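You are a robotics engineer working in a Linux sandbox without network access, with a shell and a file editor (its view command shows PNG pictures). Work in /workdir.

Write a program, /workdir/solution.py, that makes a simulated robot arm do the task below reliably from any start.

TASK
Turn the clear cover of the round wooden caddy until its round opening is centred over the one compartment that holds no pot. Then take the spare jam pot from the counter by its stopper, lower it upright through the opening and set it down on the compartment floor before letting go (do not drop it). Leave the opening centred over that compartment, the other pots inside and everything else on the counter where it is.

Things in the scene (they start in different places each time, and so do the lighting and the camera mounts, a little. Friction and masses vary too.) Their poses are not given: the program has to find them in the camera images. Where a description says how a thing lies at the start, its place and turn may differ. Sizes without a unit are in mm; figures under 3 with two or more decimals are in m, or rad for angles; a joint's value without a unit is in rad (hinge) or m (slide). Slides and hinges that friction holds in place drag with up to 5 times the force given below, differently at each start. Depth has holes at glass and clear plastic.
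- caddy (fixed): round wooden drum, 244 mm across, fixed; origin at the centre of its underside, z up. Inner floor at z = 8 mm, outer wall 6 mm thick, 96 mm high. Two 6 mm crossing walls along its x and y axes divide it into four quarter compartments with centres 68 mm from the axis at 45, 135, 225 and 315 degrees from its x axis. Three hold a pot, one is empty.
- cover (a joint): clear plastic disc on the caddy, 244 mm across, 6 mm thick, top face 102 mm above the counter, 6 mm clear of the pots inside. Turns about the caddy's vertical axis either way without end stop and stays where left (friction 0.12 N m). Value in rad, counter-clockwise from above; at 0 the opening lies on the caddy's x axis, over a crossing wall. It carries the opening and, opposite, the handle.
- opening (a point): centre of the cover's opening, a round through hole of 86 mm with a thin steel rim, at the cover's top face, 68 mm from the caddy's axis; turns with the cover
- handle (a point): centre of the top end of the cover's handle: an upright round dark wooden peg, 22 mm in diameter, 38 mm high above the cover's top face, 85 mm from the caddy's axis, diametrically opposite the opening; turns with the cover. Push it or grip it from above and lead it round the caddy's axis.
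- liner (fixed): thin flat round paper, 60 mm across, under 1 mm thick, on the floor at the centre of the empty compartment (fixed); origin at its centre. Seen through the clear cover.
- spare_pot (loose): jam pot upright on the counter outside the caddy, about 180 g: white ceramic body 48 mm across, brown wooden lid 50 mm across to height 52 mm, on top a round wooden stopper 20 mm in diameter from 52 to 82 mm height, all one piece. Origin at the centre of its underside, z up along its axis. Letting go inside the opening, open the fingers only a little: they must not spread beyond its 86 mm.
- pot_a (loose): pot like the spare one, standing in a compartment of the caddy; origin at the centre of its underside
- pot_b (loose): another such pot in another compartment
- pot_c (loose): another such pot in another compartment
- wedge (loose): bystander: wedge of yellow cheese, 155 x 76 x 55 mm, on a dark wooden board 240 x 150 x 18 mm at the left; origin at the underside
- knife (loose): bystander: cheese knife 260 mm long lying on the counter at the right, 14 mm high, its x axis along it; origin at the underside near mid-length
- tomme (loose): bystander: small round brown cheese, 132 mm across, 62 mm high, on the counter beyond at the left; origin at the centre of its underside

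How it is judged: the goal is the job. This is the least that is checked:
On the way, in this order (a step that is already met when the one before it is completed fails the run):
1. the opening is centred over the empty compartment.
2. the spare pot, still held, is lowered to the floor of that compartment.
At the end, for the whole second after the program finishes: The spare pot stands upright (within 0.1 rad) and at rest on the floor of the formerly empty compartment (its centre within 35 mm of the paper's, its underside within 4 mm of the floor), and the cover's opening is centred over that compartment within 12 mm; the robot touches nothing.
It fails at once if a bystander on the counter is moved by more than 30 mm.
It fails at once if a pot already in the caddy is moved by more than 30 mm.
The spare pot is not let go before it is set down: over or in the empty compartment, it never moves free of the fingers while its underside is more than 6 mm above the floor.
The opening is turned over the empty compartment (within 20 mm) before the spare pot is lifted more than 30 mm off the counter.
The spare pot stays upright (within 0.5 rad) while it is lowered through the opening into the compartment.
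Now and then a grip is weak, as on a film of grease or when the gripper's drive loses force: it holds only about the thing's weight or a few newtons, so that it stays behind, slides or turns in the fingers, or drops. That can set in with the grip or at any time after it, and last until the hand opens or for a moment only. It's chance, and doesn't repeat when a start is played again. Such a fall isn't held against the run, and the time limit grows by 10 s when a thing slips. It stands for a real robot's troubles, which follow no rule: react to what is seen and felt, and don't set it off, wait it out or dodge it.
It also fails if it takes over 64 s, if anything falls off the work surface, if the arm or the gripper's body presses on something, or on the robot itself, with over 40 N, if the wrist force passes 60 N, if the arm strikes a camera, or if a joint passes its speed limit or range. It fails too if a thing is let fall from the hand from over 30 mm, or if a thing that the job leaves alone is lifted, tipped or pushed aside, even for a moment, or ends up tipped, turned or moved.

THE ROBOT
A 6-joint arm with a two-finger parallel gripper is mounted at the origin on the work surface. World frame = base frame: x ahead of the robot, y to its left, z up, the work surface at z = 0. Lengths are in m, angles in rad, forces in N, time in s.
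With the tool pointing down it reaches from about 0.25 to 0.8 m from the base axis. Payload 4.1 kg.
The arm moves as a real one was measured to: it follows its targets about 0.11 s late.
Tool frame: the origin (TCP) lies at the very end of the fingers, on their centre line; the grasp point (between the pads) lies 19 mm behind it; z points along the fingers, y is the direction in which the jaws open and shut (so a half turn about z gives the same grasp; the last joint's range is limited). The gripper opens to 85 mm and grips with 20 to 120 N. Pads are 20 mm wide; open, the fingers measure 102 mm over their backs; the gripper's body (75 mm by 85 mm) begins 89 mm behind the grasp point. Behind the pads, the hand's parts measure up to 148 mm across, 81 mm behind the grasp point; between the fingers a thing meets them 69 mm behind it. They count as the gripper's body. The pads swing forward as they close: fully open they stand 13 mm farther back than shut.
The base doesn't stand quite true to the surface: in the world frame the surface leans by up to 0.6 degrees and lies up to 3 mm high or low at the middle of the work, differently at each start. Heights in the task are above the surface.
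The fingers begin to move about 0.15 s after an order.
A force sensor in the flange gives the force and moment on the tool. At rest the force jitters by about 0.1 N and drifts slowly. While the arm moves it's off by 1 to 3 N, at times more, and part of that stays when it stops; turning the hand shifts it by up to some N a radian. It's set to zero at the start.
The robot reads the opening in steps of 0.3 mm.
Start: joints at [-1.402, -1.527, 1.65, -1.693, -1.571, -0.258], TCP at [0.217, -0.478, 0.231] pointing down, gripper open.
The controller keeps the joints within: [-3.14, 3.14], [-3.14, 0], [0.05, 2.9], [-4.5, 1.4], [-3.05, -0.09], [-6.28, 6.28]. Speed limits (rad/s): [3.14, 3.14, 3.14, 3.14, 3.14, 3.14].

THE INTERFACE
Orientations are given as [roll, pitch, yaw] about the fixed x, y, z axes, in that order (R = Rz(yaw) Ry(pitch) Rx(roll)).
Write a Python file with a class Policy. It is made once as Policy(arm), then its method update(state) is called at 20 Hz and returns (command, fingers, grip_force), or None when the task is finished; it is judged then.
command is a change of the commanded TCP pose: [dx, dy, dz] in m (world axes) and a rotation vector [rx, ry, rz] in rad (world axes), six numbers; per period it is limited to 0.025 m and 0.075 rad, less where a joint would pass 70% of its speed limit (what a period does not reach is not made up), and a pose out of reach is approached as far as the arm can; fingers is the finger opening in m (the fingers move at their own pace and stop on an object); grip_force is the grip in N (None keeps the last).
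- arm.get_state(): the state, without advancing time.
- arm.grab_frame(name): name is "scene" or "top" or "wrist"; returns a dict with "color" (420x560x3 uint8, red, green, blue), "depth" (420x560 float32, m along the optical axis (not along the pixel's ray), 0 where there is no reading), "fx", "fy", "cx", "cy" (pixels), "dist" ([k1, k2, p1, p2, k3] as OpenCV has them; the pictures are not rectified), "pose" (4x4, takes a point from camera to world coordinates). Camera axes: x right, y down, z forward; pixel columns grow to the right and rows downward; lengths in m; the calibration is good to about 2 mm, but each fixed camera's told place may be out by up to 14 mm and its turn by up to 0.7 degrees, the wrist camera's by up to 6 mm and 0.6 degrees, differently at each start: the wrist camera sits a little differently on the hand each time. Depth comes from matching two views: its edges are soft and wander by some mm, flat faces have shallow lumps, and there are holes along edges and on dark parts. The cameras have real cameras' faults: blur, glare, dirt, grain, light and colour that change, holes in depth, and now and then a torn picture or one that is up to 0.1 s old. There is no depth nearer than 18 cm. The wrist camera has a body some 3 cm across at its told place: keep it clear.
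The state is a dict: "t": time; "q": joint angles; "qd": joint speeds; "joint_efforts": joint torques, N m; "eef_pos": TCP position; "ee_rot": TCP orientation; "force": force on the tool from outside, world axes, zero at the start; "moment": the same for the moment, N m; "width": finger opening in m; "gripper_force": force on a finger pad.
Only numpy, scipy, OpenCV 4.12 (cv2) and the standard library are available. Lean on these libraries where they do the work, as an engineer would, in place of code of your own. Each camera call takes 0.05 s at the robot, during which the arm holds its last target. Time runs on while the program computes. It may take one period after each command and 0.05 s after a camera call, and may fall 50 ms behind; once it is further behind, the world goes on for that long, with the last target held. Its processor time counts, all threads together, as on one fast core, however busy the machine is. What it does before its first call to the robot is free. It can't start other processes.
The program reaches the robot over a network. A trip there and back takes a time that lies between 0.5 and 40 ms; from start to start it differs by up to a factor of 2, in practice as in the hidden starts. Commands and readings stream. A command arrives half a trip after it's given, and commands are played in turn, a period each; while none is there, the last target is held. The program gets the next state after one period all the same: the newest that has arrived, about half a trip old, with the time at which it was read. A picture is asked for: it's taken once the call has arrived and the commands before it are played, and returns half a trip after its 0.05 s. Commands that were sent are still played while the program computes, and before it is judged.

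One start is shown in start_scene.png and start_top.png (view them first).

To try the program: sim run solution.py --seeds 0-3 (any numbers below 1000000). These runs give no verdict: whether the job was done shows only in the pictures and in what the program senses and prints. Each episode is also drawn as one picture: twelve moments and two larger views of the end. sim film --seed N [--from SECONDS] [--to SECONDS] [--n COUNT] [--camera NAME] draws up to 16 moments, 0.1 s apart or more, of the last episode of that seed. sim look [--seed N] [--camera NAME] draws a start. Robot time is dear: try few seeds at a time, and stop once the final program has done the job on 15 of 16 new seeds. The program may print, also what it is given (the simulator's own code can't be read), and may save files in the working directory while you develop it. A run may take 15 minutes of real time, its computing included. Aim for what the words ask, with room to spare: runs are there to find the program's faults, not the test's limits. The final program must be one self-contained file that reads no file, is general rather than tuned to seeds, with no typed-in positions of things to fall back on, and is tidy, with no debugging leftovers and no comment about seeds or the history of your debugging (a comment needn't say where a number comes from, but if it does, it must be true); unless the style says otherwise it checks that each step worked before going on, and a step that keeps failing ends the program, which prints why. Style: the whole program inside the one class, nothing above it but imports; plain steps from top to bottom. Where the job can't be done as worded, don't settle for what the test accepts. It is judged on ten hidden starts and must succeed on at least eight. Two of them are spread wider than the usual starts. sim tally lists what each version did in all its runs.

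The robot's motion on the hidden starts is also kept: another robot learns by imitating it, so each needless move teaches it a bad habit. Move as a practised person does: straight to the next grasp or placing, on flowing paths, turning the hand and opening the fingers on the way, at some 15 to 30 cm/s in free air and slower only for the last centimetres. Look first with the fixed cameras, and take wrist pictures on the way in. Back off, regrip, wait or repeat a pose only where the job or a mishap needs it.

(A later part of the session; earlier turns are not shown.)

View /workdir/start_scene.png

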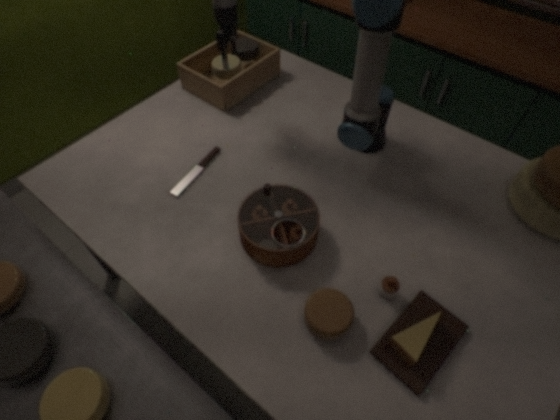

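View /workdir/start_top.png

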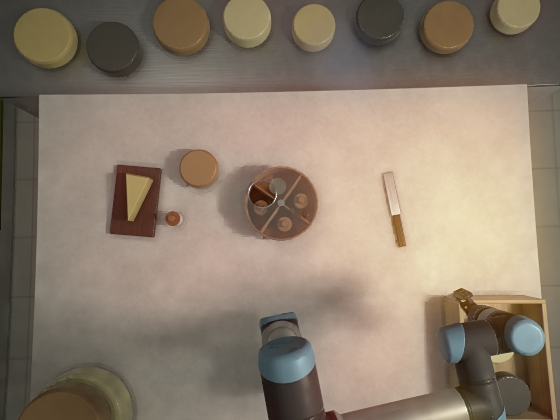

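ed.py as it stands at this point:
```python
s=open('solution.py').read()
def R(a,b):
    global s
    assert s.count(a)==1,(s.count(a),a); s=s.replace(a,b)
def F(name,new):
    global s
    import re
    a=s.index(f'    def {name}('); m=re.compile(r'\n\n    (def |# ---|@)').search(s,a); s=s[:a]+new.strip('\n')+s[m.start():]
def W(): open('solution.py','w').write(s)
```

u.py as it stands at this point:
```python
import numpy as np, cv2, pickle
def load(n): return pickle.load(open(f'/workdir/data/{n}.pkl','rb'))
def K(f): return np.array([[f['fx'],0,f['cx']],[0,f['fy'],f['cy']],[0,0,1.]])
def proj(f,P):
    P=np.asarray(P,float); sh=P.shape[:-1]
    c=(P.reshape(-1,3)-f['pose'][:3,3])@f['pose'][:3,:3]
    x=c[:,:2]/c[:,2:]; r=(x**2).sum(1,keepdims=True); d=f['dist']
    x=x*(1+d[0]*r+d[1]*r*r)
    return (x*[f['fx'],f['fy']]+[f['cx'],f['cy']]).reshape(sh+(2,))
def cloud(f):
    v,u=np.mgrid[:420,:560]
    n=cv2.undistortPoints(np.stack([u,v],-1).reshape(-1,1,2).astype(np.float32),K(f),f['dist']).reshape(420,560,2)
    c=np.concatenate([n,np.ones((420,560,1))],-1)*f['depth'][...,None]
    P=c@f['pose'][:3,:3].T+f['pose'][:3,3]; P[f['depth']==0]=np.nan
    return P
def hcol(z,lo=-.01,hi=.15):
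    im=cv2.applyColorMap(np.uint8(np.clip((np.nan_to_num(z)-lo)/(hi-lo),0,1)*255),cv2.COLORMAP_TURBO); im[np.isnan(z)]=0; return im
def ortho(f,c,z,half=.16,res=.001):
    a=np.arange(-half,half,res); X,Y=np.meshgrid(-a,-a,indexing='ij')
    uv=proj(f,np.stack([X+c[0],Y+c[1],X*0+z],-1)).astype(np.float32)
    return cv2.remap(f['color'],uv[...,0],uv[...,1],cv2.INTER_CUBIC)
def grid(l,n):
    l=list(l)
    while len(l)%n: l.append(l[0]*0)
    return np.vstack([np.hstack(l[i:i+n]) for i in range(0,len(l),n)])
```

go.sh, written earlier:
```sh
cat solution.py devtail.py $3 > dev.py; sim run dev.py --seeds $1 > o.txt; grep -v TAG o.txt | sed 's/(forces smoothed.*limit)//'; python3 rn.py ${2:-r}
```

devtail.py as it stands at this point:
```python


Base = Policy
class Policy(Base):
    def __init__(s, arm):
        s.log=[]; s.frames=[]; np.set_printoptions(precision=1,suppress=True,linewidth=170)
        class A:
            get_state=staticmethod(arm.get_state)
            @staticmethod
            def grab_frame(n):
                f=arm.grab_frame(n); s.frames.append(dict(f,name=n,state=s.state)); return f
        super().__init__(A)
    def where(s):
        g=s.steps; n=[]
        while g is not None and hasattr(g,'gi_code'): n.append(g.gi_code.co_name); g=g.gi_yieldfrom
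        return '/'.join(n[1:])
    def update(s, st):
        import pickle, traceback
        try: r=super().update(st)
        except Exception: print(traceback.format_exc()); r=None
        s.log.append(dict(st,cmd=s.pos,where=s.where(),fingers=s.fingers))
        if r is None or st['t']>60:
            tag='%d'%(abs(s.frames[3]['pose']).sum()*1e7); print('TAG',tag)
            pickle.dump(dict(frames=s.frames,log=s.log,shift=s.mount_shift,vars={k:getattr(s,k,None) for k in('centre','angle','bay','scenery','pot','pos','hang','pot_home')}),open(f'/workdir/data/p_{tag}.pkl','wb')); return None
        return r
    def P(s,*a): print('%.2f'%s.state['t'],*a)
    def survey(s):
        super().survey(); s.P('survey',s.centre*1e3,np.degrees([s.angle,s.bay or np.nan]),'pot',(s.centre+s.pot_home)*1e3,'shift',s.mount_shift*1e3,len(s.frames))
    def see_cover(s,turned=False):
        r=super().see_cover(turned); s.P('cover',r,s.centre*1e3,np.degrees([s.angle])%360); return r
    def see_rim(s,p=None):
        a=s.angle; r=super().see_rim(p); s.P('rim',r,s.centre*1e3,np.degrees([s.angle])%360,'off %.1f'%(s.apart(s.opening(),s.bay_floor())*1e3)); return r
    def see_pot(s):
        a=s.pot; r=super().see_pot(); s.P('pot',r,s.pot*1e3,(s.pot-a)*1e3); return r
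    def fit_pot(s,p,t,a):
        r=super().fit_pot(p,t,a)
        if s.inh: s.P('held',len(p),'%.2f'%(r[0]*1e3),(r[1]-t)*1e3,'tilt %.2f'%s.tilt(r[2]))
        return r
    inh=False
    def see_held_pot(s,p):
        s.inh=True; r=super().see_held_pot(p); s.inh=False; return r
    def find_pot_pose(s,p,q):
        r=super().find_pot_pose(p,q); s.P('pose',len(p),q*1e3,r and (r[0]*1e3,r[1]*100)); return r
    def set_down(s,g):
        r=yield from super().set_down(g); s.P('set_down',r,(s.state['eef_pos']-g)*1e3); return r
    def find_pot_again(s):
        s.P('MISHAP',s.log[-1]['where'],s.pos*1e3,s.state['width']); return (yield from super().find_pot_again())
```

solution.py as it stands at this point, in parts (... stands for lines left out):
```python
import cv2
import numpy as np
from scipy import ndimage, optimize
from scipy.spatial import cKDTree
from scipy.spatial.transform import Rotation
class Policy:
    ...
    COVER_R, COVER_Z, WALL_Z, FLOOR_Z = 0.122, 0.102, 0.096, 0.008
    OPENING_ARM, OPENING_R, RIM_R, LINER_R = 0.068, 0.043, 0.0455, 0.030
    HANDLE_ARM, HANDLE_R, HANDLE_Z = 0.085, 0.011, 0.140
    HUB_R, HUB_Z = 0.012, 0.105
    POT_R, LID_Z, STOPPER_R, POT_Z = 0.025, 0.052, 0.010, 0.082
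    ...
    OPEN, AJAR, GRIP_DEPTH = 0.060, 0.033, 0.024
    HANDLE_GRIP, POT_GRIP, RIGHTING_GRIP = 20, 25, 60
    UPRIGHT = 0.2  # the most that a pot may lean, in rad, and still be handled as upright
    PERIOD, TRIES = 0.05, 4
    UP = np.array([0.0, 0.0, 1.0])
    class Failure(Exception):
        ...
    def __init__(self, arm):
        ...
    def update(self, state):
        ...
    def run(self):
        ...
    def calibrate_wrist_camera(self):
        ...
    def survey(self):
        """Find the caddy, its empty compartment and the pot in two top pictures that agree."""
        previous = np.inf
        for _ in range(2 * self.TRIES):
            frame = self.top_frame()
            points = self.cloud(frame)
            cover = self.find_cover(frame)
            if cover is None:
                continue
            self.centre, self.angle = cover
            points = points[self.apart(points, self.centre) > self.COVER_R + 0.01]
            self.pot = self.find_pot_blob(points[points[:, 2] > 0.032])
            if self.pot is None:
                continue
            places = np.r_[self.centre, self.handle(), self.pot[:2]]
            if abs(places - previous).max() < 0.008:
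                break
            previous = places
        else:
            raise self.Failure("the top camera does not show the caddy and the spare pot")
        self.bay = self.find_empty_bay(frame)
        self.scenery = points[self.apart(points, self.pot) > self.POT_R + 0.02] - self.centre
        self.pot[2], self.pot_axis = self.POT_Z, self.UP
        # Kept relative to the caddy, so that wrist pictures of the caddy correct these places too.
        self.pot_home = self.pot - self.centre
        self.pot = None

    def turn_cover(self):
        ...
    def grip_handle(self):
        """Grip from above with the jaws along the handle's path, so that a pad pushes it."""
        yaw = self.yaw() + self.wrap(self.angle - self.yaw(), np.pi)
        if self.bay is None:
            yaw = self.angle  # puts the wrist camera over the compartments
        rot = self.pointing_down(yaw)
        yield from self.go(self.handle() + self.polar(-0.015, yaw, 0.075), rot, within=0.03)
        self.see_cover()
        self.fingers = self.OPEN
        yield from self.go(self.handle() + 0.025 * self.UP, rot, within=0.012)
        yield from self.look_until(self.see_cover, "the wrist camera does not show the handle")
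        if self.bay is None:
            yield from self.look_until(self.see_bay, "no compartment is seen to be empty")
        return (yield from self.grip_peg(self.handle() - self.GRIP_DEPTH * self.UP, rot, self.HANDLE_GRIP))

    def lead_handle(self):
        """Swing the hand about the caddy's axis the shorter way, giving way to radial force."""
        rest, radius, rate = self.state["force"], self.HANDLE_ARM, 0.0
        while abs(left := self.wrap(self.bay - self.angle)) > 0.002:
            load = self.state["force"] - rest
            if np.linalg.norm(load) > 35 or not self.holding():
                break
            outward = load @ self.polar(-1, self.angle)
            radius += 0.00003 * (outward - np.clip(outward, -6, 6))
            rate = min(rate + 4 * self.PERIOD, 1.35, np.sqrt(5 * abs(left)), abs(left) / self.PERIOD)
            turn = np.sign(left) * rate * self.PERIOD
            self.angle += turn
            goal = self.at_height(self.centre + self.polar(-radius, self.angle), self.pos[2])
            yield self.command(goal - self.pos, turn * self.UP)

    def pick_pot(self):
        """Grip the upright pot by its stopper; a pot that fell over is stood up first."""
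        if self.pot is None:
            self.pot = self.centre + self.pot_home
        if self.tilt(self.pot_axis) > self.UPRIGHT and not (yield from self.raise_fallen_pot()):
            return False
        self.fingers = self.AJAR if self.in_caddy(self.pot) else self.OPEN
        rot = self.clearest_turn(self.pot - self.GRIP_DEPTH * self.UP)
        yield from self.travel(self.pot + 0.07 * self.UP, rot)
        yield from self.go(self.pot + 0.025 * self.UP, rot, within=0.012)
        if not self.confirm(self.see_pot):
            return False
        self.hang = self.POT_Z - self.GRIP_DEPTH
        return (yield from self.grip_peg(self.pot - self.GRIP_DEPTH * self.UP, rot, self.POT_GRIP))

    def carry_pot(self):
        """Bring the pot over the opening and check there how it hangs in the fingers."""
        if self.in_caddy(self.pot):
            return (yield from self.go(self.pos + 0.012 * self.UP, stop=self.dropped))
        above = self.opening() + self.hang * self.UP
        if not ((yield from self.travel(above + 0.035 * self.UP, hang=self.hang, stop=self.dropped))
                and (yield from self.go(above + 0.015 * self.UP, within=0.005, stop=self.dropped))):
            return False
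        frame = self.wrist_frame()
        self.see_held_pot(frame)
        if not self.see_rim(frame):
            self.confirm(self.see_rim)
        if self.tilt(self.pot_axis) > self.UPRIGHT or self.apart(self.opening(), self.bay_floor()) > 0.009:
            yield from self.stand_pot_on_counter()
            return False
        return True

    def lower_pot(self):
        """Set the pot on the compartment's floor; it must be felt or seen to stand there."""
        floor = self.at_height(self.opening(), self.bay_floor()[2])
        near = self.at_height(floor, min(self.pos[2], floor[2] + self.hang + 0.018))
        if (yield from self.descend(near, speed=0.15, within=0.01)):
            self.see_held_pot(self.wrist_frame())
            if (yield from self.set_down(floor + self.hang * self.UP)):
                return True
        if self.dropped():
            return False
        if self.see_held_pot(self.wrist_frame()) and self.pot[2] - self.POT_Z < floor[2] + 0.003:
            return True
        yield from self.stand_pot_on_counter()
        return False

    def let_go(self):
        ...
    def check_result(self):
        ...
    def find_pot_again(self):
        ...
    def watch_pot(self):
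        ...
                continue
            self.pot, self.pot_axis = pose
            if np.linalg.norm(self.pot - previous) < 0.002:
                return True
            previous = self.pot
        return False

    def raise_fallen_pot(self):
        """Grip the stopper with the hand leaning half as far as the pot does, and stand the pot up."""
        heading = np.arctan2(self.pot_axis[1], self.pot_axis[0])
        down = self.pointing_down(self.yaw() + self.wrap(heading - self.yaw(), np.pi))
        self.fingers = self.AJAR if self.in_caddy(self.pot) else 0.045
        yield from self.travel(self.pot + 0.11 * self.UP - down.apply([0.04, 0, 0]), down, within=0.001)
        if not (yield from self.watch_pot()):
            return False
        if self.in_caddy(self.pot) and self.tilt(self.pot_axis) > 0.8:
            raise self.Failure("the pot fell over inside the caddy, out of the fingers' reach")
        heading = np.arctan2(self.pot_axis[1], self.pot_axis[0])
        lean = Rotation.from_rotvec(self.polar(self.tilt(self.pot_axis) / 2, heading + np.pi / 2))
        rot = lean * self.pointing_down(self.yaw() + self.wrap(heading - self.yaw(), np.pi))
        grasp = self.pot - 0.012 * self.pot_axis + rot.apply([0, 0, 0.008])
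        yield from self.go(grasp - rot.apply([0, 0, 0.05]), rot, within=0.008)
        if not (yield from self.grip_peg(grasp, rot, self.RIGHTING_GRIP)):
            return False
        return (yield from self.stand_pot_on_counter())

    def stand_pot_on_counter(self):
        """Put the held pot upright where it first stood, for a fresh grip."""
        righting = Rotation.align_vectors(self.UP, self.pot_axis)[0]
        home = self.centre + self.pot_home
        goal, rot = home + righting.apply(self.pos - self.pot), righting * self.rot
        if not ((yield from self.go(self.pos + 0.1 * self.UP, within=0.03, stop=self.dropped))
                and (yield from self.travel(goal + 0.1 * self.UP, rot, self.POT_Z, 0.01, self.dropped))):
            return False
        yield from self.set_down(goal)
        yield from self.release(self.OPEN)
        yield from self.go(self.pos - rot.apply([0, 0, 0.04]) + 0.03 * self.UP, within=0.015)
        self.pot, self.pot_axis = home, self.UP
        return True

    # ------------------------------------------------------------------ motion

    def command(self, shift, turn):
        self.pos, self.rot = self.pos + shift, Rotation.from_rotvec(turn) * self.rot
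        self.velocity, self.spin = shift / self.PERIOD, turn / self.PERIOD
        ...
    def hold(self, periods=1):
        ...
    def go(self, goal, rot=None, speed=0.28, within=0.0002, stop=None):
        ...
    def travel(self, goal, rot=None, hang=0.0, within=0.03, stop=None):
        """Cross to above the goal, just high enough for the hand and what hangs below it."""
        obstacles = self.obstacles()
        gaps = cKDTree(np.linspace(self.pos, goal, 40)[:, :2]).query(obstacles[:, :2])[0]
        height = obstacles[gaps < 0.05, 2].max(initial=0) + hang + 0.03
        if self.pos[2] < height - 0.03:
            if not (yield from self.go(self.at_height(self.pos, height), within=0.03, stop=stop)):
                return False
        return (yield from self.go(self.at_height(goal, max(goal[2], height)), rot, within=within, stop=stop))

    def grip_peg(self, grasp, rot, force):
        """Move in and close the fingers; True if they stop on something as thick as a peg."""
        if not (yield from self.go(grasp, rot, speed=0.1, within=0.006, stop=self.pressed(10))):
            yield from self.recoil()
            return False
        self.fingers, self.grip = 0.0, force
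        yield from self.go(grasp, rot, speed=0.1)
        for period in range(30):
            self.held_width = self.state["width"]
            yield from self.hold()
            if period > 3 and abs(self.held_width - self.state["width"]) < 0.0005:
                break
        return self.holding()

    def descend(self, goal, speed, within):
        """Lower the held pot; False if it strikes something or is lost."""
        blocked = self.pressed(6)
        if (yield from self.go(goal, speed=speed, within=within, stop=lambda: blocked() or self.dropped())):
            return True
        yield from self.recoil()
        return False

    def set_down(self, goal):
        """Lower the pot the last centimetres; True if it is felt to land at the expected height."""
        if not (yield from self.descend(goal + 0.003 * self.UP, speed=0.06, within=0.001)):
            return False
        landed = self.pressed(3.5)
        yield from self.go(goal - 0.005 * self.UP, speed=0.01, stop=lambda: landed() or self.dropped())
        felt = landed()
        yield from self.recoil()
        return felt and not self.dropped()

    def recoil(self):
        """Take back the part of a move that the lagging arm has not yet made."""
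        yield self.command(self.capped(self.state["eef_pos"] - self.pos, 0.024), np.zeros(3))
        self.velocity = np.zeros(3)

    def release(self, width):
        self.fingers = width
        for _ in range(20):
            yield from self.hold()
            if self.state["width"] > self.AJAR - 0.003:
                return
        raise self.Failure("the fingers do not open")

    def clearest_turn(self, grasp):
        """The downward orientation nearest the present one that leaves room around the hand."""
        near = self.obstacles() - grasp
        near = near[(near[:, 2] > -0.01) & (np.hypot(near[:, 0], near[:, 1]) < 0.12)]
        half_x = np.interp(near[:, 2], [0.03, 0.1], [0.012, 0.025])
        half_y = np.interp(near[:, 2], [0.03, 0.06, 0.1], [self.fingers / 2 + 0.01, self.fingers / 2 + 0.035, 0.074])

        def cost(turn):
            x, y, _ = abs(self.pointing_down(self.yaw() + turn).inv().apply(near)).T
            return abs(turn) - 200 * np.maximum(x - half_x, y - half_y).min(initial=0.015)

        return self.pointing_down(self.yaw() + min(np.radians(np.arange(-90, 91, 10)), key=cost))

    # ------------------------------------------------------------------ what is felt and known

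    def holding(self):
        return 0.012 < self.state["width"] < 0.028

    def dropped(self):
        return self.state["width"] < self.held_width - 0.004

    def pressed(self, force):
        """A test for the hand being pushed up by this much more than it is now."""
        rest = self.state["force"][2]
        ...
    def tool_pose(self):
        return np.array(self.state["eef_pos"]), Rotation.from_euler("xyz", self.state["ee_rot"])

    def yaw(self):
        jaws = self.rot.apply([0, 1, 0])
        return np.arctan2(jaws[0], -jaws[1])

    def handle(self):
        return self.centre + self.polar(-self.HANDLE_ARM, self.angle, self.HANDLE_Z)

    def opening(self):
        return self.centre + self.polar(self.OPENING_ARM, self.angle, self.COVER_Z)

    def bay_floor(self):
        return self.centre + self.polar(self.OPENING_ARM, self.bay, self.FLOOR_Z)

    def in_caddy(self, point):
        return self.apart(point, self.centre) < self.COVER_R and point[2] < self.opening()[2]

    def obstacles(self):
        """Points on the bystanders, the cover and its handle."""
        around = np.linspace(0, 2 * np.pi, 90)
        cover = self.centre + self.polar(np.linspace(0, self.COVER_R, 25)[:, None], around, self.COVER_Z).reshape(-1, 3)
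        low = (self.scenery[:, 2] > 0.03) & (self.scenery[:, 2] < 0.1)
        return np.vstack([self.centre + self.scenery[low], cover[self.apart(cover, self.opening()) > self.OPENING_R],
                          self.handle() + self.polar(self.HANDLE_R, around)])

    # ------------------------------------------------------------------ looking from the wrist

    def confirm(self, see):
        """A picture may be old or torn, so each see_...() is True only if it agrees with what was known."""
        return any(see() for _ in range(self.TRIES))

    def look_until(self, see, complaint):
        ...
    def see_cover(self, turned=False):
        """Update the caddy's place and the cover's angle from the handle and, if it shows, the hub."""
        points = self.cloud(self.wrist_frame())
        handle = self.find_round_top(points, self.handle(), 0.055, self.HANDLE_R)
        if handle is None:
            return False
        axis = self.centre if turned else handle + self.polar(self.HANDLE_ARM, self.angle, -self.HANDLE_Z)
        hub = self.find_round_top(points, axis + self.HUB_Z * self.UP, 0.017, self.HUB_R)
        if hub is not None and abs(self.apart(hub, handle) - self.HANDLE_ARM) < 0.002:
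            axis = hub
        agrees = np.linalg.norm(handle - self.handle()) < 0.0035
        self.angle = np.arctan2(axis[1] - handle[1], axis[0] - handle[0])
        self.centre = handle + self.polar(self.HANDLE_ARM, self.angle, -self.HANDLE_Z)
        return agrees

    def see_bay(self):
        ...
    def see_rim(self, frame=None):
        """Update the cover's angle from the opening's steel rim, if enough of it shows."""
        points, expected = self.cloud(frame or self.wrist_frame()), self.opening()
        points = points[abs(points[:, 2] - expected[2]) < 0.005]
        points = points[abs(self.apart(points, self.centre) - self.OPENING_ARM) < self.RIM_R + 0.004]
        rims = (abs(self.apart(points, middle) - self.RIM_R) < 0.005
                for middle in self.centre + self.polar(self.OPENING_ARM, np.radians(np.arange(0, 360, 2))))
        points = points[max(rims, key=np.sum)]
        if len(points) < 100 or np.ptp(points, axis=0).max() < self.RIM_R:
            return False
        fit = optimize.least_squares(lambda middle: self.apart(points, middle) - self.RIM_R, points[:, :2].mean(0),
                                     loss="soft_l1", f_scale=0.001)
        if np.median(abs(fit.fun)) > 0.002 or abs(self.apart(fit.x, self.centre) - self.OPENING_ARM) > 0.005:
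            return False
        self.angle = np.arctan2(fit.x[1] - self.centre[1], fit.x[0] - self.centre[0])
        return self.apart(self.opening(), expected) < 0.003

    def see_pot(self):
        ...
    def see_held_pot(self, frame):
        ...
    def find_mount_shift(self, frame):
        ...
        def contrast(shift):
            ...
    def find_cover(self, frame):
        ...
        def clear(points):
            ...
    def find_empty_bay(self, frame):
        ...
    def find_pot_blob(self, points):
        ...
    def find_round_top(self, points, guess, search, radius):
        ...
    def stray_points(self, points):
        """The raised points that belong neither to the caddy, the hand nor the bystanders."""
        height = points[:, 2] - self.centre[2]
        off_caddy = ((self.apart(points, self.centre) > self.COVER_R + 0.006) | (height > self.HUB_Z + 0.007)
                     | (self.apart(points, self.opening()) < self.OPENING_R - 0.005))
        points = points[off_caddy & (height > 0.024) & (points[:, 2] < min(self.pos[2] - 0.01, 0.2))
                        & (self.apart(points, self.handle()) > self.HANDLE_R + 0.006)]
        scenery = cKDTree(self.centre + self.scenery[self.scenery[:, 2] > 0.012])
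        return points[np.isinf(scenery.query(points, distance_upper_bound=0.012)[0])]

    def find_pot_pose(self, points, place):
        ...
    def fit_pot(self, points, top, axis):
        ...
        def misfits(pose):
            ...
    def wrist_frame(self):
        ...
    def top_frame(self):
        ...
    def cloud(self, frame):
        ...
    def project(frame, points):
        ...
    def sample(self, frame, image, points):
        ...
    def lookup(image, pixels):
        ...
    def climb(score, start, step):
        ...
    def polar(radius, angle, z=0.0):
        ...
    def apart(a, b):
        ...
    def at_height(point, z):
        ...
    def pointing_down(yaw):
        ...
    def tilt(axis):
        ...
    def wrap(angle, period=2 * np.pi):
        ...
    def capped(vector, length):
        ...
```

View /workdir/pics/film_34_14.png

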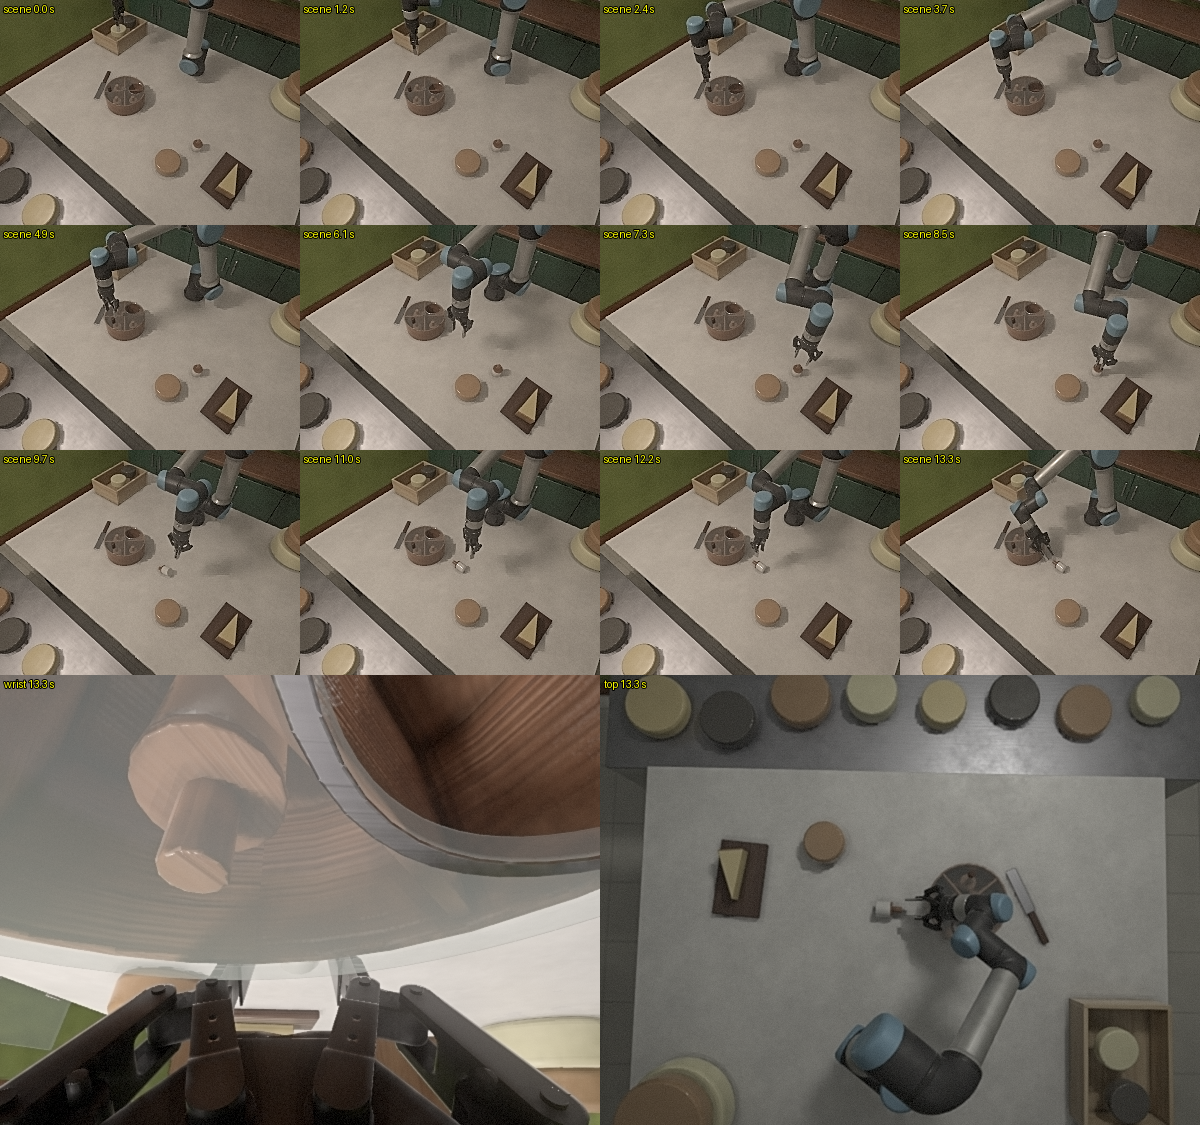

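```bash
cd /workdir; python3 - <<'E'
from ed import *
import ed
F('raise_fallen_pot','''
    def raise_fallen_pot(self):
        """Stand the pot up with a leaning hand, first moving it into the open if the hand cannot lean."""
        for _ in range(2):
            down = self.facing(self.bearing(self.pot_axis))
            yield from self.travel(self.pot + down.apply([-0.04, 0, -0.11]), down, within=0.001)
            if not (yield from self.watch_pot()):
                return False
            if self.tilt(self.pot_axis) < self.UPRIGHT:
                return True
            grasps = [self.fallen_grasp(0.012, 0.045, lean=self.tilt(self.pot_axis) / 2)]
            stand = self.room(*grasps[0]) > 0.006
            if not stand:
                grasps = [self.fallen_grasp(0.056, 0.07, lean=lean) for lean in (0, -0.35, 0.35)]
                grasps += [self.fallen_grasp(0.014, 0.036, roll=roll) for roll in (0, -0.55, 0.55)]
            grasp, rot, self.fingers = max(grasps, key=lambda option: self.room(*option))
            if self.in_caddy(self.pot) or self.tilt(self.pot_axis) > 2 or self.room(grasp, rot, self.fingers) < 0:
                raise self.Failure("the pot fell where the hand has no room to grip it")
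            yield from self.go(grasp + rot.apply([0, 0, -0.05]) + 0.02 * self.UP, rot, within=0.008)
            yield from self.go(grasp + rot.apply([0, 0, -0.025]), rot, speed=0.1, within=0.008)
            if not ((yield from self.grip_at(grasp, rot, self.RIGHTING_GRIP)) and (yield from self.put_aside(stand))):
                return False
            if stand:
                return True
        return False

    def fallen_grasp(self, from_top, width, lean=0.0, roll=0.0):
        """A grasp across the pot's axis, leaning towards its top or rolled about it."""
        heading = self.bearing(self.pot_axis)
        slant = Rotation.from_rotvec(self.polar(lean, heading + np.pi / 2) + roll * self.pot_axis)
        rot = slant * self.facing(heading)
        return self.pot - from_top * self.pot_axis + rot.apply([0, 0, 0.008]), rot, width
''')
F('stand_pot_on_counter','''
    def put_aside(self, stand=True):
        """Stand or lay the held pot on free counter, for a fresh grip."""
        spot, jaws = self.free_spot(), self.rot.apply([0, 1, 0])
        # With the jaws in line with the base the hand leans sideways, which keeps the wrist within reach.
        in_line = self.polar(np.copysign(1, jaws @ spot), self.bearing(spot))
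        level = np.cross(in_line, self.UP) * np.copysign(1, np.cross(jaws, self.UP) @ self.pot_axis)
        top, axis = (spot + self.POT_Z * self.UP, self.UP) if stand else (spot + self.POT_R * self.UP, level)
        change = Rotation.align_vectors([axis, in_line], [self.pot_axis, jaws], weights=[np.inf, 1])[0]
        goal, rot = top + change.apply(self.pos - self.pot), change * self.rot
        if not ((yield from self.go(self.pos + 0.06 * self.UP, within=0.03, stop=self.dropped))
                and (yield from self.travel(goal + 0.05 * self.UP, rot, self.POT_Z, 0.01, self.dropped))
                and (yield from self.go(goal + 0.02 * self.UP, rot, within=0.005, stop=self.dropped))):
            return False
        yield from self.set_down(goal, doubt=0.008)
        yield from self.release(self.held_width + 0.03)
        yield from self.go(self.pos + rot.apply([0, 0, -0.04]) + 0.03 * self.UP, within=0.015)
        self.pot, self.pot_axis = top, axis
        return True

    def free_spot(self):
        """A place on the counter, in easy reach and not far from where the pot stood, with room around it."""
        home = self.centre + self.pot_home
        bearings = self.bearing(home) + np.linspace(-0.6, 0.6, 13)
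        spots = self.polar(np.linspace(0.38, 0.56, 7)[:, None], bearings, self.centre[2]).reshape(-1, 3)
        gaps = cKDTree(self.obstacles()[:, :2]).query(spots[:, :2])[0]
        return spots[np.argmax(np.minimum(gaps, 0.17) - 0.1 * self.apart(spots, self.pos))]
''')
ed.s=ed.s.replace("stand_pot_on_counter","put_aside").replace("grip_peg","grip_at")
F('clearest_turn','''
    def clearest_turn(self, grasp):
        """The downward orientation nearest the present one that leaves room around the hand."""
        rots = [self.pointing_down(self.yaw() + np.radians(turn)) for turn in sorted(range(-90, 91, 15), key=abs)]
        return max(rots, key=lambda rot: self.room(grasp, rot, self.fingers))

    def room(self, pos, rot, width):
        """The gap, up to 15 mm, between the things and the hand in this pose; negative out of reach."""
        if not 0.28 < np.linalg.norm((pos + rot.apply([0, 0, -0.27]))[:2]) < 0.8:
            return -1.0
        x, y, z = rot.inv().apply(self.obstacles() - pos).T
        half_x = np.interp(-z, [0.03, 0.06, 0.085, 0.095, 0.2, 0.25], [0.011, 0.02, 0.02, 0.04, 0.045, 0.06])
        half_y = np.interp(-z, [0.03, 0.06, 0.1], [width / 2 + 0.009, width / 2 + 0.035, 0.074])
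        to_hand = np.max([abs(x) - half_x, abs(y) - half_y, z], axis=0)
        to_camera = np.max([abs(x - 0.06) - 0.04, abs(y) - 0.05, abs(z + 0.19) - 0.035], axis=0)
        return np.minimum(to_hand, to_camera).min(initial=0.015)
''')
R('''True if they stop on something as thick as a peg."""''','''True if they stop on something."""''')
R('''        self.fingers, self.grip = 0.0, force
''','''        opened, self.fingers, self.grip = self.fingers, 0.0, force
''')
R("        return self.holding()\n","        return 0.012 < self.held_width < opened - 0.006\n")
R('''    def holding(self):
        return 0.012 < self.state["width"] < 0.028

''','')
R("or not self.holding():","or abs(self.state[\"width\"] - self.held_width) > 0.008:")
R("def set_down(self, goal):","def set_down(self, goal, doubt=0.003):")
R("True if it is felt to land at the expected height.","True if it is felt to land at about the expected height.")
R("goal + 0.003 * self.UP, speed=0.06","goal + doubt * self.UP, speed=0.06")
R("goal - 0.005 * self.UP, speed=0.01","goal - (doubt + 0.002) * self.UP, speed=0.01")
F('release','''
    def release(self, width):
        """Open the fingers and wait until they are clear of what they held."""
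        self.fingers, clear = width, min(width - 0.003, self.state["width"] + 0.012)
        for _ in range(20):
            yield from self.hold()
            if self.state["width"] > clear:
                return
        raise self.Failure("the fingers do not open")
''')
R('''        yaw = self.yaw() + self.wrap(self.angle - self.yaw(), np.pi)
        if self.bay is None:
            yaw = self.angle  # puts the wrist camera over the compartments
        rot = self.pointing_down(yaw)
        yield from self.go(self.handle() + self.polar(-0.015, yaw, 0.075), rot, within=0.03)
''','''        # If the empty compartment is still in doubt, the wrist camera must be on the caddy's side of the hand.
        rot = self.pointing_down(self.angle) if self.bay is None else self.facing(self.angle)
        yield from self.go(self.handle() + rot.apply([-0.015, 0, -0.075]), rot, within=0.03)
''')
R('''    def handle(self):''','''    def facing(self, heading):
        """Pointing down with the jaws across a heading: the nearer way, unless the last joint would run out."""
        turn = self.wrap(heading - self.yaw(), np.pi)
        if abs(self.state["q"][5] - turn) > 4:
            turn += np.copysign(np.pi, self.state["q"][5])
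        return self.pointing_down(self.yaw() + turn)

    def handle(self):''')
R('''        if self.pos[2] < height - 0.03:
            if not (yield from self.go(self.at_height(self.pos, height), within=0.03, stop=stop)):
                return False
''','''        rise = height - self.pos[2]
        if rise > 0.015 and not (yield from self.go(self.pos + rise * self.UP, within=min(rise / 2, 0.03), stop=stop)):
            return False
''')
F('obstacles','''
    def obstacles(self):
        """Points on the bystanders, the caddy, its cover and the handle."""
        around = np.linspace(0, 2 * np.pi, 90)[:, None]
        wall = self.centre + self.polar(self.COVER_R, around, np.linspace(0, self.COVER_Z, 10)).reshape(-1, 3)
        cover = self.centre + self.polar(np.linspace(0, self.COVER_R, 25), around, self.COVER_Z).reshape(-1, 3)
        handle = self.handle() + self.polar(self.HANDLE_R, around[::8], np.linspace(-0.03, 0, 4)).reshape(-1, 3)
        things = self.centre + self.scenery[(self.scenery[:, 2] > 0.03) & (self.scenery[:, 2] < 0.1)]
        return np.vstack([things, wall, cover[self.apart(cover, self.opening()) > self.OPENING_R], handle])
''')
R("self.scenery = points[self.apart(points, self.pot) > self.POT_R + 0.02] - self.centre","self.scenery = points[(points[:, 2] > 0.012) & (self.apart(points, self.pot) > self.POT_R + 0.02)] - self.centre")
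R("self.centre + self.scenery[self.scenery[:, 2] > 0.012])","self.centre + self.scenery)")
R("np.arctan2(axis[1] - handle[1], axis[0] - handle[0])","self.bearing(axis - handle)")
R("np.arctan2(fit.x[1] - self.centre[1], fit.x[0] - self.centre[0])","self.bearing(fit.x - self.centre[:2])")
R('''        jaws = self.rot.apply([0, 1, 0])
        return np.arctan2(jaws[0], -jaws[1])
''','''        return self.bearing(self.rot.apply([0, 1, 0])) + np.pi / 2
''')
R('''    @staticmethod
    def at_height''','''    @staticmethod
    def bearing(vector):
        return np.arctan2(vector[1], vector[0])

    @staticmethod
    def at_height''')
W()
E
sed -i 's/def set_down(s,g):/def set_down(s,g,**k):/; s/super().set_down(g)/super().set_down(g,**k)/' devtail.py
cat >> devtail.py <<'E'
    def put_aside(s,stand=True):
        s.P('aside',stand,s.free_spot()*1e3,'w',s.held_width); return (yield from super().put_aside(stand))
E
(cat inj.py; echo "MODE='counter'") > i.py; bash go.sh 14-17 i i.py | grep -v 'cover \|survey'
```

```text
seed 14: ran (39.26 s)
  peaks : {'wrist_N': 14.76, 'joint_speed': 0.38}
  printed:
    7.19 pot True [533.9 325.6  78.6] [ 5.7  1.8 -2.6]
    9.21 INJECT counter
    9.66 MISHAP carry_pot/travel/go [504.3 138.5 191.2] 0.011822000000000001
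    10.16 pose 1980 [504.6  58.9  46.7] (array([500.5,   6.9,  22.9]), array([ -0.9, -99.9,   3.8]))
    10.37 pose 1978 [504.3  59.6  46.7] (array([500.3,   7.2,  22.3]), array([  -0.8, -100. ,    2.8]))
    12.03 pose 2769 [502.1  51.6  46.9] (array([500.2,   6.8,  23.4]), array([ -2.7, -99.9,   4.6]))
    12.24 pose 2750 [502.1  51.8  47. ] (array([500.9,   6.8,  23.2]), array([ -1.4, -99.9,   4. ]))
    13.80 aside False [484.5 123.7  -0.8] w 0.04369
    16.85 set_down True [ 0.1  0.1 -2.2]
    18.10 pose 2822 [472.7 168.9  46.4] (array([483.4, 124.1,  23.2]), array([ 23.3, -97.1,   5.1]))
    18.31 pose 2841 [472.8 169.1  46.5] (array([483.9, 124.4,  23. ]), array([ 24.1, -96.9,   4.7]))
    19.87 aside False [469.7 171.4  -0.8] w 0.04369
    22.72 set_down True [ 0.2  0.1 -2.6]
    23.37 MISHAP pick_pot/raise_fallen_pot/put_aside/put_aside/go [450.9 222.9  74.6] 0.073759
    24.27 pose 2495 [453.4 215.8  46. ] (array([469.2, 172.4,  22.8]), array([ 34.1, -93.9,   4.7]))
    24.48 pose 2484 [453.4 215.5  45.9] (array([469.8, 172.3,  22.5]), array([ 35.2, -93.5,   4.5]))
    25.04 pose 2728 [455.3 214.3  46.3] (array([470. , 171.8,  22.8]), array([ 35.1, -93.5,   4.8]))
    25.25 pose 2693 [455.  213.8  46.1] (array([470. , 171.8,  22.4]), array([ 35.4, -93.4,   4. ]))
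    27.21 aside True [469.7 171.4  -0.8] w 0.015163000000000001
    30.31 set_down True [ 0.3 -0.   2.7]
    31.86 pot True [467.3 174.2  79. ] [-2.4  2.7 -2.2]
    35.12 held 1906 0.49 [0.1 0.3 0.2] tilt 0.00
    35.12 rim True [ 520.7 -191.2   -0.8] [176.2] off 0.3
    35.78 held 1925 0.54 [-0.2  0.6 -0.1] tilt 0.01
    36.79 set_down True [ 0.1 -0.1 -0.6]
    37.84 pot True [ 452.8 -186.8   88.5] [ 0.1 -0.2 -0.7]
    37.84 rim True [ 520.7 -191.2   -0.8] [176.2] off 0.3
    Done: the pot stands in the compartment, under the opening.
seed 15: ran (34.47 s)
  peaks : {'wrist_N': 18.94, 'joint_speed': 0.41}
  printed:
    8.61 pot True [622.  273.8  80.1] [-0.8  4.   2.1]
    10.53 INJECT counter
    10.97 MISHAP carry_pot/go [565.4 127.1 178.8] 0.011822000000000001
    13.00 pose 1173 [605.7 225.3  47.9] (array([626.7, 273.3,  24.4]), array([39.7, 91.7,  4.9]))
    13.21 pose 1182 [605.8 224.8  48. ] (array([627. , 273. ,  24.4]), array([40.3, 91.4,  4.8]))
    14.43 pose 3432 [605.2 226.2  47. ] (array([624.1, 271.2,  23.7]), array([37.8, 92.4,  5. ]))
    14.63 pose 3432 [605.2 226.2  46.9] (array([624.5, 271.7,  23.8]), array([38. , 92.3,  5.6]))
    16.44 aside False [425.1 364.5  -4. ] w 0.04369
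    19.54 set_down True [ 0.2 -0.   2. ]
    20.99 pose 3537 [457.1 326.3  47.3] (array([425.8, 363.8,  24.2]), array([-64.7,  76.1,   5.1]))
    21.20 pose 3530 [457.3 326.3  47.4] (array([425.6, 363.5,  24.2]), array([-65.4,  75.4,   5.3]))
    23.12 aside True [425.1 364.5  -4. ] w 0.015163000000000001
    26.07 set_down True [0.1 0.1 4. ]
    27.62 pot True [427.3 363.   80.4] [ 2.2 -1.5  2.4]
    30.48 held 1944 0.49 [ 1.1 -0.8  0.2] tilt 0.02
    30.48 rim True [535.7  58.1  -4. ] [65.4] off 0.7
    31.13 held 1974 0.48 [ 1.6 -1.  -0. ] tilt 0.03
    32.00 set_down True [ 0.2 -0.   1.1]
    33.05 pot True [564.1 119.7  87. ] [ 0.2 -0.2  1. ]
    33.05 rim True [535.7  58.1  -4. ] [65.3] off 0.8
    Done: the pot stands in the compartment, under the opening.
seed 16: stopped at 27.02 s: the arm or the gripper's body pressed on something with over 40 N (arm upper on cover_c11) (27.02 s)
  peaks : {'wrist_N': 8.94, 'joint_speed': 0.54}
  printed:
    6.97 pot True [385.1 334.5  83.2] [-2.1  6.5 -0.9]
    9.12 INJECT counter
    9.57 MISHAP carry_pot/travel/go [471.7 151.8 229.1] 0.011822000000000001
    10.07 pose 1658 [553.6 175.8  51.2] (array([603.7, 192.8,  26.7]), array([96.5, 26.2,  2.8]))
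    10.28 pose 1642 [556.5 168.   50.7] (array([606.5, 184.3,  27.4]), array([96.3, 26.6,  4.2]))
    10.50 pose 1652 [558.6 162.   51. ] (array([608.3, 177.2,  27. ]), array([96.7, 25.4,  3.3]))
    10.72 pose 1690 [559.3 157.6  51.1] (array([608.6, 172.7,  26.7]), array([96.8, 25.1,  2.7]))
    10.93 pose 1698 [559.4 155.4  50.9] (array([609.7, 169.3,  27. ]), array([97.4, 22.6,  3.2]))
    11.13 pose 1715 [559.5 154.5  50.9] (array([610. , 169.4,  26.7]), array([97. , 24. ,  2.6]))
    12.84 pose 3404 [562.4 158.3  51.1] (array([610.6, 170.7,  27.4]), array([96.6, 25.6,  4.1]))
    13.06 pose 3373 [562.6 158.1  51.1] (array([610.5, 169.5,  27.3]), array([97.2, 23.4,  3.7]))
    14.82 aside False [464.4 255.4   2. ] w 0.014906
    18.48 set_down True [ 0.2 -0.  -1.6]
    22.33 MISHAP pick_pot/raise_fallen_pot/watch_pot/hold [445.2 290.4 136.9] 0.044975
    24.77 pose 851 [433.5 289.3  50.4] (array([461.4, 254.1,  26.2]), array([ 48.7, -87.3,   3.2]))
    24.98 pose 847 [433.2 289.3  50.2] (array([461.6, 254.5,  26.5]), array([ 49.9, -86.6,   3.9]))
seed 17: ran (19.78 s)
  peaks : {'wrist_N': 12.15, 'joint_speed': 0.46}
  printed:
    8.66 pot True [457.3 338.2  83.6] [3.5 4.1 2.7]
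    10.57 INJECT counter
    11.02 MISHAP carry_pot/travel/go [501.6 155.2 189.6] 0.011822000000000001
    11.52 pose 1559 [484.3 220.7  83.9] (array([488.2, 224.3,  83.4]), array([  0.7,  -0.9, 100. ]))
    11.72 pose 1551 [483.9 220.8  83.6] (array([487.3, 224.5,  83.2]), array([ -0.1,  -0.6, 100. ]))
    12.44 pot True [487.4 224.2  83. ] [ 0.2 -0.3 -0.2]
    15.65 held 1887 0.52 [-1.  -1.2  0.2] tilt 0.03
    15.65 rim True [ 638.4 -120.3   -1.1] [194.] off 0.6
    16.31 held 1885 0.54 [-0.6 -0.6 -0. ] tilt 0.03
    17.32 set_down True [ 0.2 -0.1 -0.2]
    18.37 pot True [ 572.  -136.5   88.3] [-0.5  0.3 -0.6]
    18.37 rim True [ 638.4 -120.3   -1.1] [194.] off 0.6
    Done: the pot stands in the compartment, under the opening.
seed 14 drawn, picture: /workdir/pics/film_40_14.png
seed 15 drawn, picture: /workdir/pics/film_40_15.png
seed 16 drawn, picture: /workdir/pics/film_40_16.png
seed 17 drawn, picture: /workdir/pics/film_40_17.png
4 run
```

View /workdir/pics/film_40_16.png

```bash
cd /workdir; cat > t4.py <<'E'
from u import *; from solution import *
np.set_printoptions(precision=2,suppress=True,linewidth=170)
for n in('i14','i15','i16'):
    for l in load(n)['log'][::25]+load(n)['log'][-1:]:
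        if l['t']>20: print(n,'%.1f'%l['t'],l['q'],l['eef_pos'],Rotation.from_euler('xyz',l['ee_rot']).apply([0,0,1]),l['where'][-40:])
E
python3 t4.py; ls data | tr '\n' ' '
```

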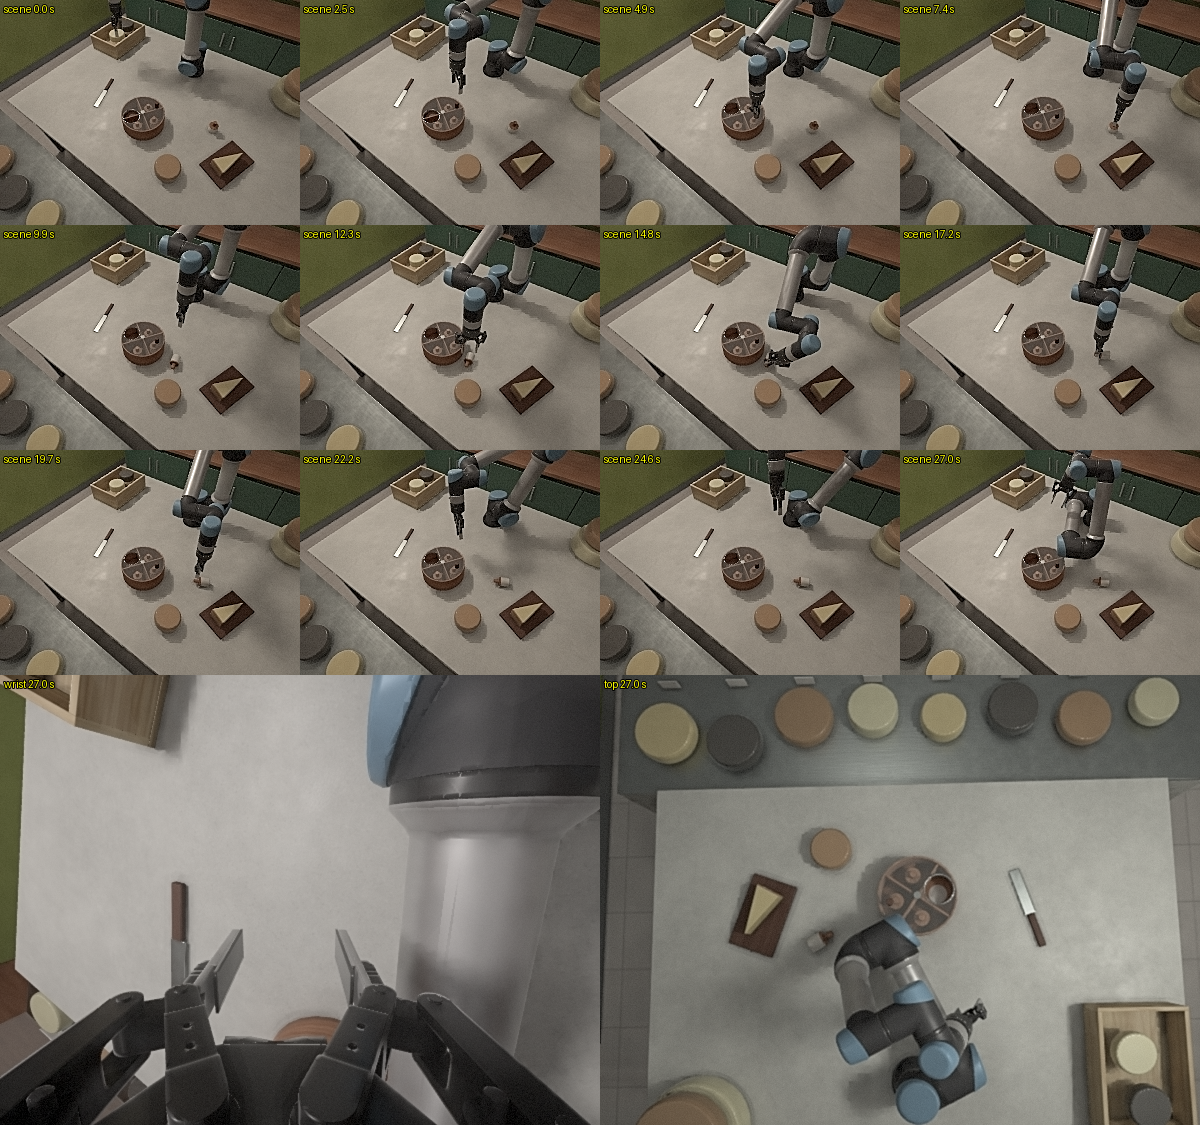

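```text
i14 20.8 [ 0.16 -1.5   1.95 -2.01 -1.53  1.38] [0.45 0.22 0.11] [-0.01  0.04 -1.  ] /raise_fallen_pot/put_aside/put_aside/go
i14 22.1 [ 0.16 -1.38  2.07 -2.26 -1.52  1.38] [0.45 0.22 0.02] [-0.02  0.04 -1.  ] put_aside/put_aside/set_down/set_down/go
i14 23.3 [ 0.16 -1.42  2.03 -2.17 -1.52  1.38] [0.45 0.22 0.05] [-0.02  0.04 -1.  ] /raise_fallen_pot/put_aside/put_aside/go
i14 24.7 [ 0.16 -1.54  1.86 -1.88 -1.54  1.38] [0.45 0.22 0.16] [-0.01  0.03 -1.  ] pick_pot/raise_fallen_pot/travel/go
i14 26.1 [-0.26 -1.34  1.9  -1.71 -1.07  0.84] [0.47 0.17 0.08] [-0.21  0.56 -0.8 ] pick_pot/raise_fallen_pot/go
i14 27.3 [-0.27 -1.2   1.97 -1.81 -0.98  0.77] [0.46 0.19 0.02] [-0.25  0.65 -0.72] /raise_fallen_pot/put_aside/put_aside/go
i14 28.6 [ 0.16 -1.49  1.96 -2.06 -1.69  1.38] [0.47 0.17 0.11] [ 0.04 -0.12 -0.99] fallen_pot/put_aside/put_aside/travel/go
i14 29.8 [ 0.49 -1.25  1.98 -2.16 -2.33  1.77] [0.47 0.17 0.07] [ 0.24 -0.65 -0.72] put_aside/put_aside/set_down/set_down/go
i14 31.1 [ 0.53 -1.32  1.9  -1.99 -2.3   1.81] [0.46 0.19 0.12] [ 0.23 -0.64 -0.73] pick_pot/travel/go
i14 32.4 [ 0.08 -1.47  2.   -2.1  -1.57  1.3 ] [0.47 0.17 0.08] [ 0. -0. -1.] pick_pot/grip_at/go
i14 33.6 [ 0.08 -1.56  1.86 -1.87 -1.57  1.3 ] [0.47 0.17 0.16] [ 0.  0. -1.] carry_pot/travel/go
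i14 34.9 [-0.57 -1.63  1.85 -1.79 -1.57  0.65] [ 0.46 -0.13  0.19] [-0.  0. -1.] carry_pot/go
i14 36.2 [-0.67 -1.48  2.03 -2.12 -1.57  0.55] [ 0.45 -0.19  0.07] [-0.  0. -1.] lower_pot/set_down/set_down/go
i14 37.5 [-0.67 -1.54  1.96 -1.99 -1.57  0.55] [ 0.45 -0.19  0.12] [-0.  0. -1.] let_go/go
i14 37.8 [-0.67 -1.58  1.87 -1.86 -1.57  0.55] [ 0.45 -0.19  0.17] [ 0. -0. -1.] 
i15 20.8 [ 0.53 -1.38  1.76 -1.95 -1.57  1.39] [0.4  0.39 0.13] [ 0. -0. -1.] pick_pot/raise_fallen_pot/watch_pot/hold
i15 22.2 [ 0.87 -1.14  1.8  -2.09 -2.31  1.77] [0.42 0.37 0.07] [ 0.44 -0.51 -0.73] pick_pot/raise_fallen_pot/go
i15 23.5 [ 0.81 -1.12  1.85 -2.2  -2.32  1.71] [0.44 0.35 0.05] [ 0.45 -0.52 -0.73] fallen_pot/put_aside/put_aside/travel/go
i15 24.7 [ 0.25 -1.32  1.76 -1.8  -1.19  1.07] [0.42 0.36 0.11] [-0.27  0.31 -0.91] fallen_pot/put_aside/put_aside/travel/go
i15 26.0 [ 0.13 -1.17  1.76 -1.68 -0.96  0.84] [0.42 0.37 0.07] [-0.45  0.52 -0.73] put_aside/put_aside/set_down/set_down/go
i15 27.2 [ 0.27 -1.36  1.72 -1.78 -1.26  1.11] [0.43 0.36 0.13] [-0.23  0.26 -0.94] pick_pot/travel/go
i15 28.5 [ 0.46 -1.3   1.86 -2.13 -1.57  1.32] [0.43 0.36 0.06] [-0. -0. -1.] pick_pot/grip_at/hold
i15 29.8 [ 0.28 -1.45  1.68 -1.8  -1.57  1.14] [0.48 0.27 0.19] [-0. -0. -1.] carry_pot/travel/go
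i15 31.1 [-0.02 -1.33  1.74 -1.98 -1.57  0.84] [0.56 0.12 0.11] [-0.  0. -1.] lower_pot/descend/go
i15 32.4 [-0.03 -1.28  1.8  -2.09 -1.57  0.84] [0.56 0.12 0.07] [-0.  0. -1.] let_go/go
i15 33.0 [-0.03 -1.37  1.65 -1.85 -1.57  0.84] [0.56 0.12 0.17] [ 0. -0. -1.] 
f0.pkl f1.pkl f2.pkl f3.pkl i12.pkl i13.pkl i14.pkl i15.pkl i17.pkl r0.pkl r1.pkl r10.pkl r11.pkl r2.pkl r3.pkl r4.pkl r5.pkl r6.pkl r7.pkl r8.pkl r9.pkl s0.pkl s1.pkl s11.pkl s12.pkl s13.pkl s14.pkl s15.pkl s2.pkl s3.pkl s4.pkl s5.pkl s6.pkl s7.pkl s8.pkl 
Traceback (most recent call last):
  File "/workdir/t4.py", line 4, in <module>
    for l in load(n)['log'][::25]+load(n)['log'][-1:]:
             ~~~~^^^
  File "/workdir/u.py", line 2, in load
    def load(n): return pickle.load(open(f'/workdir/data/{n}.pkl','rb'))
                                    ~~~~^^^^^^^^^^^^^^^^^^^^^^^^^^^^^^^
FileNotFoundError: [Errno 2] No such file or directory: '/workdir/data/i16.pkl'
```

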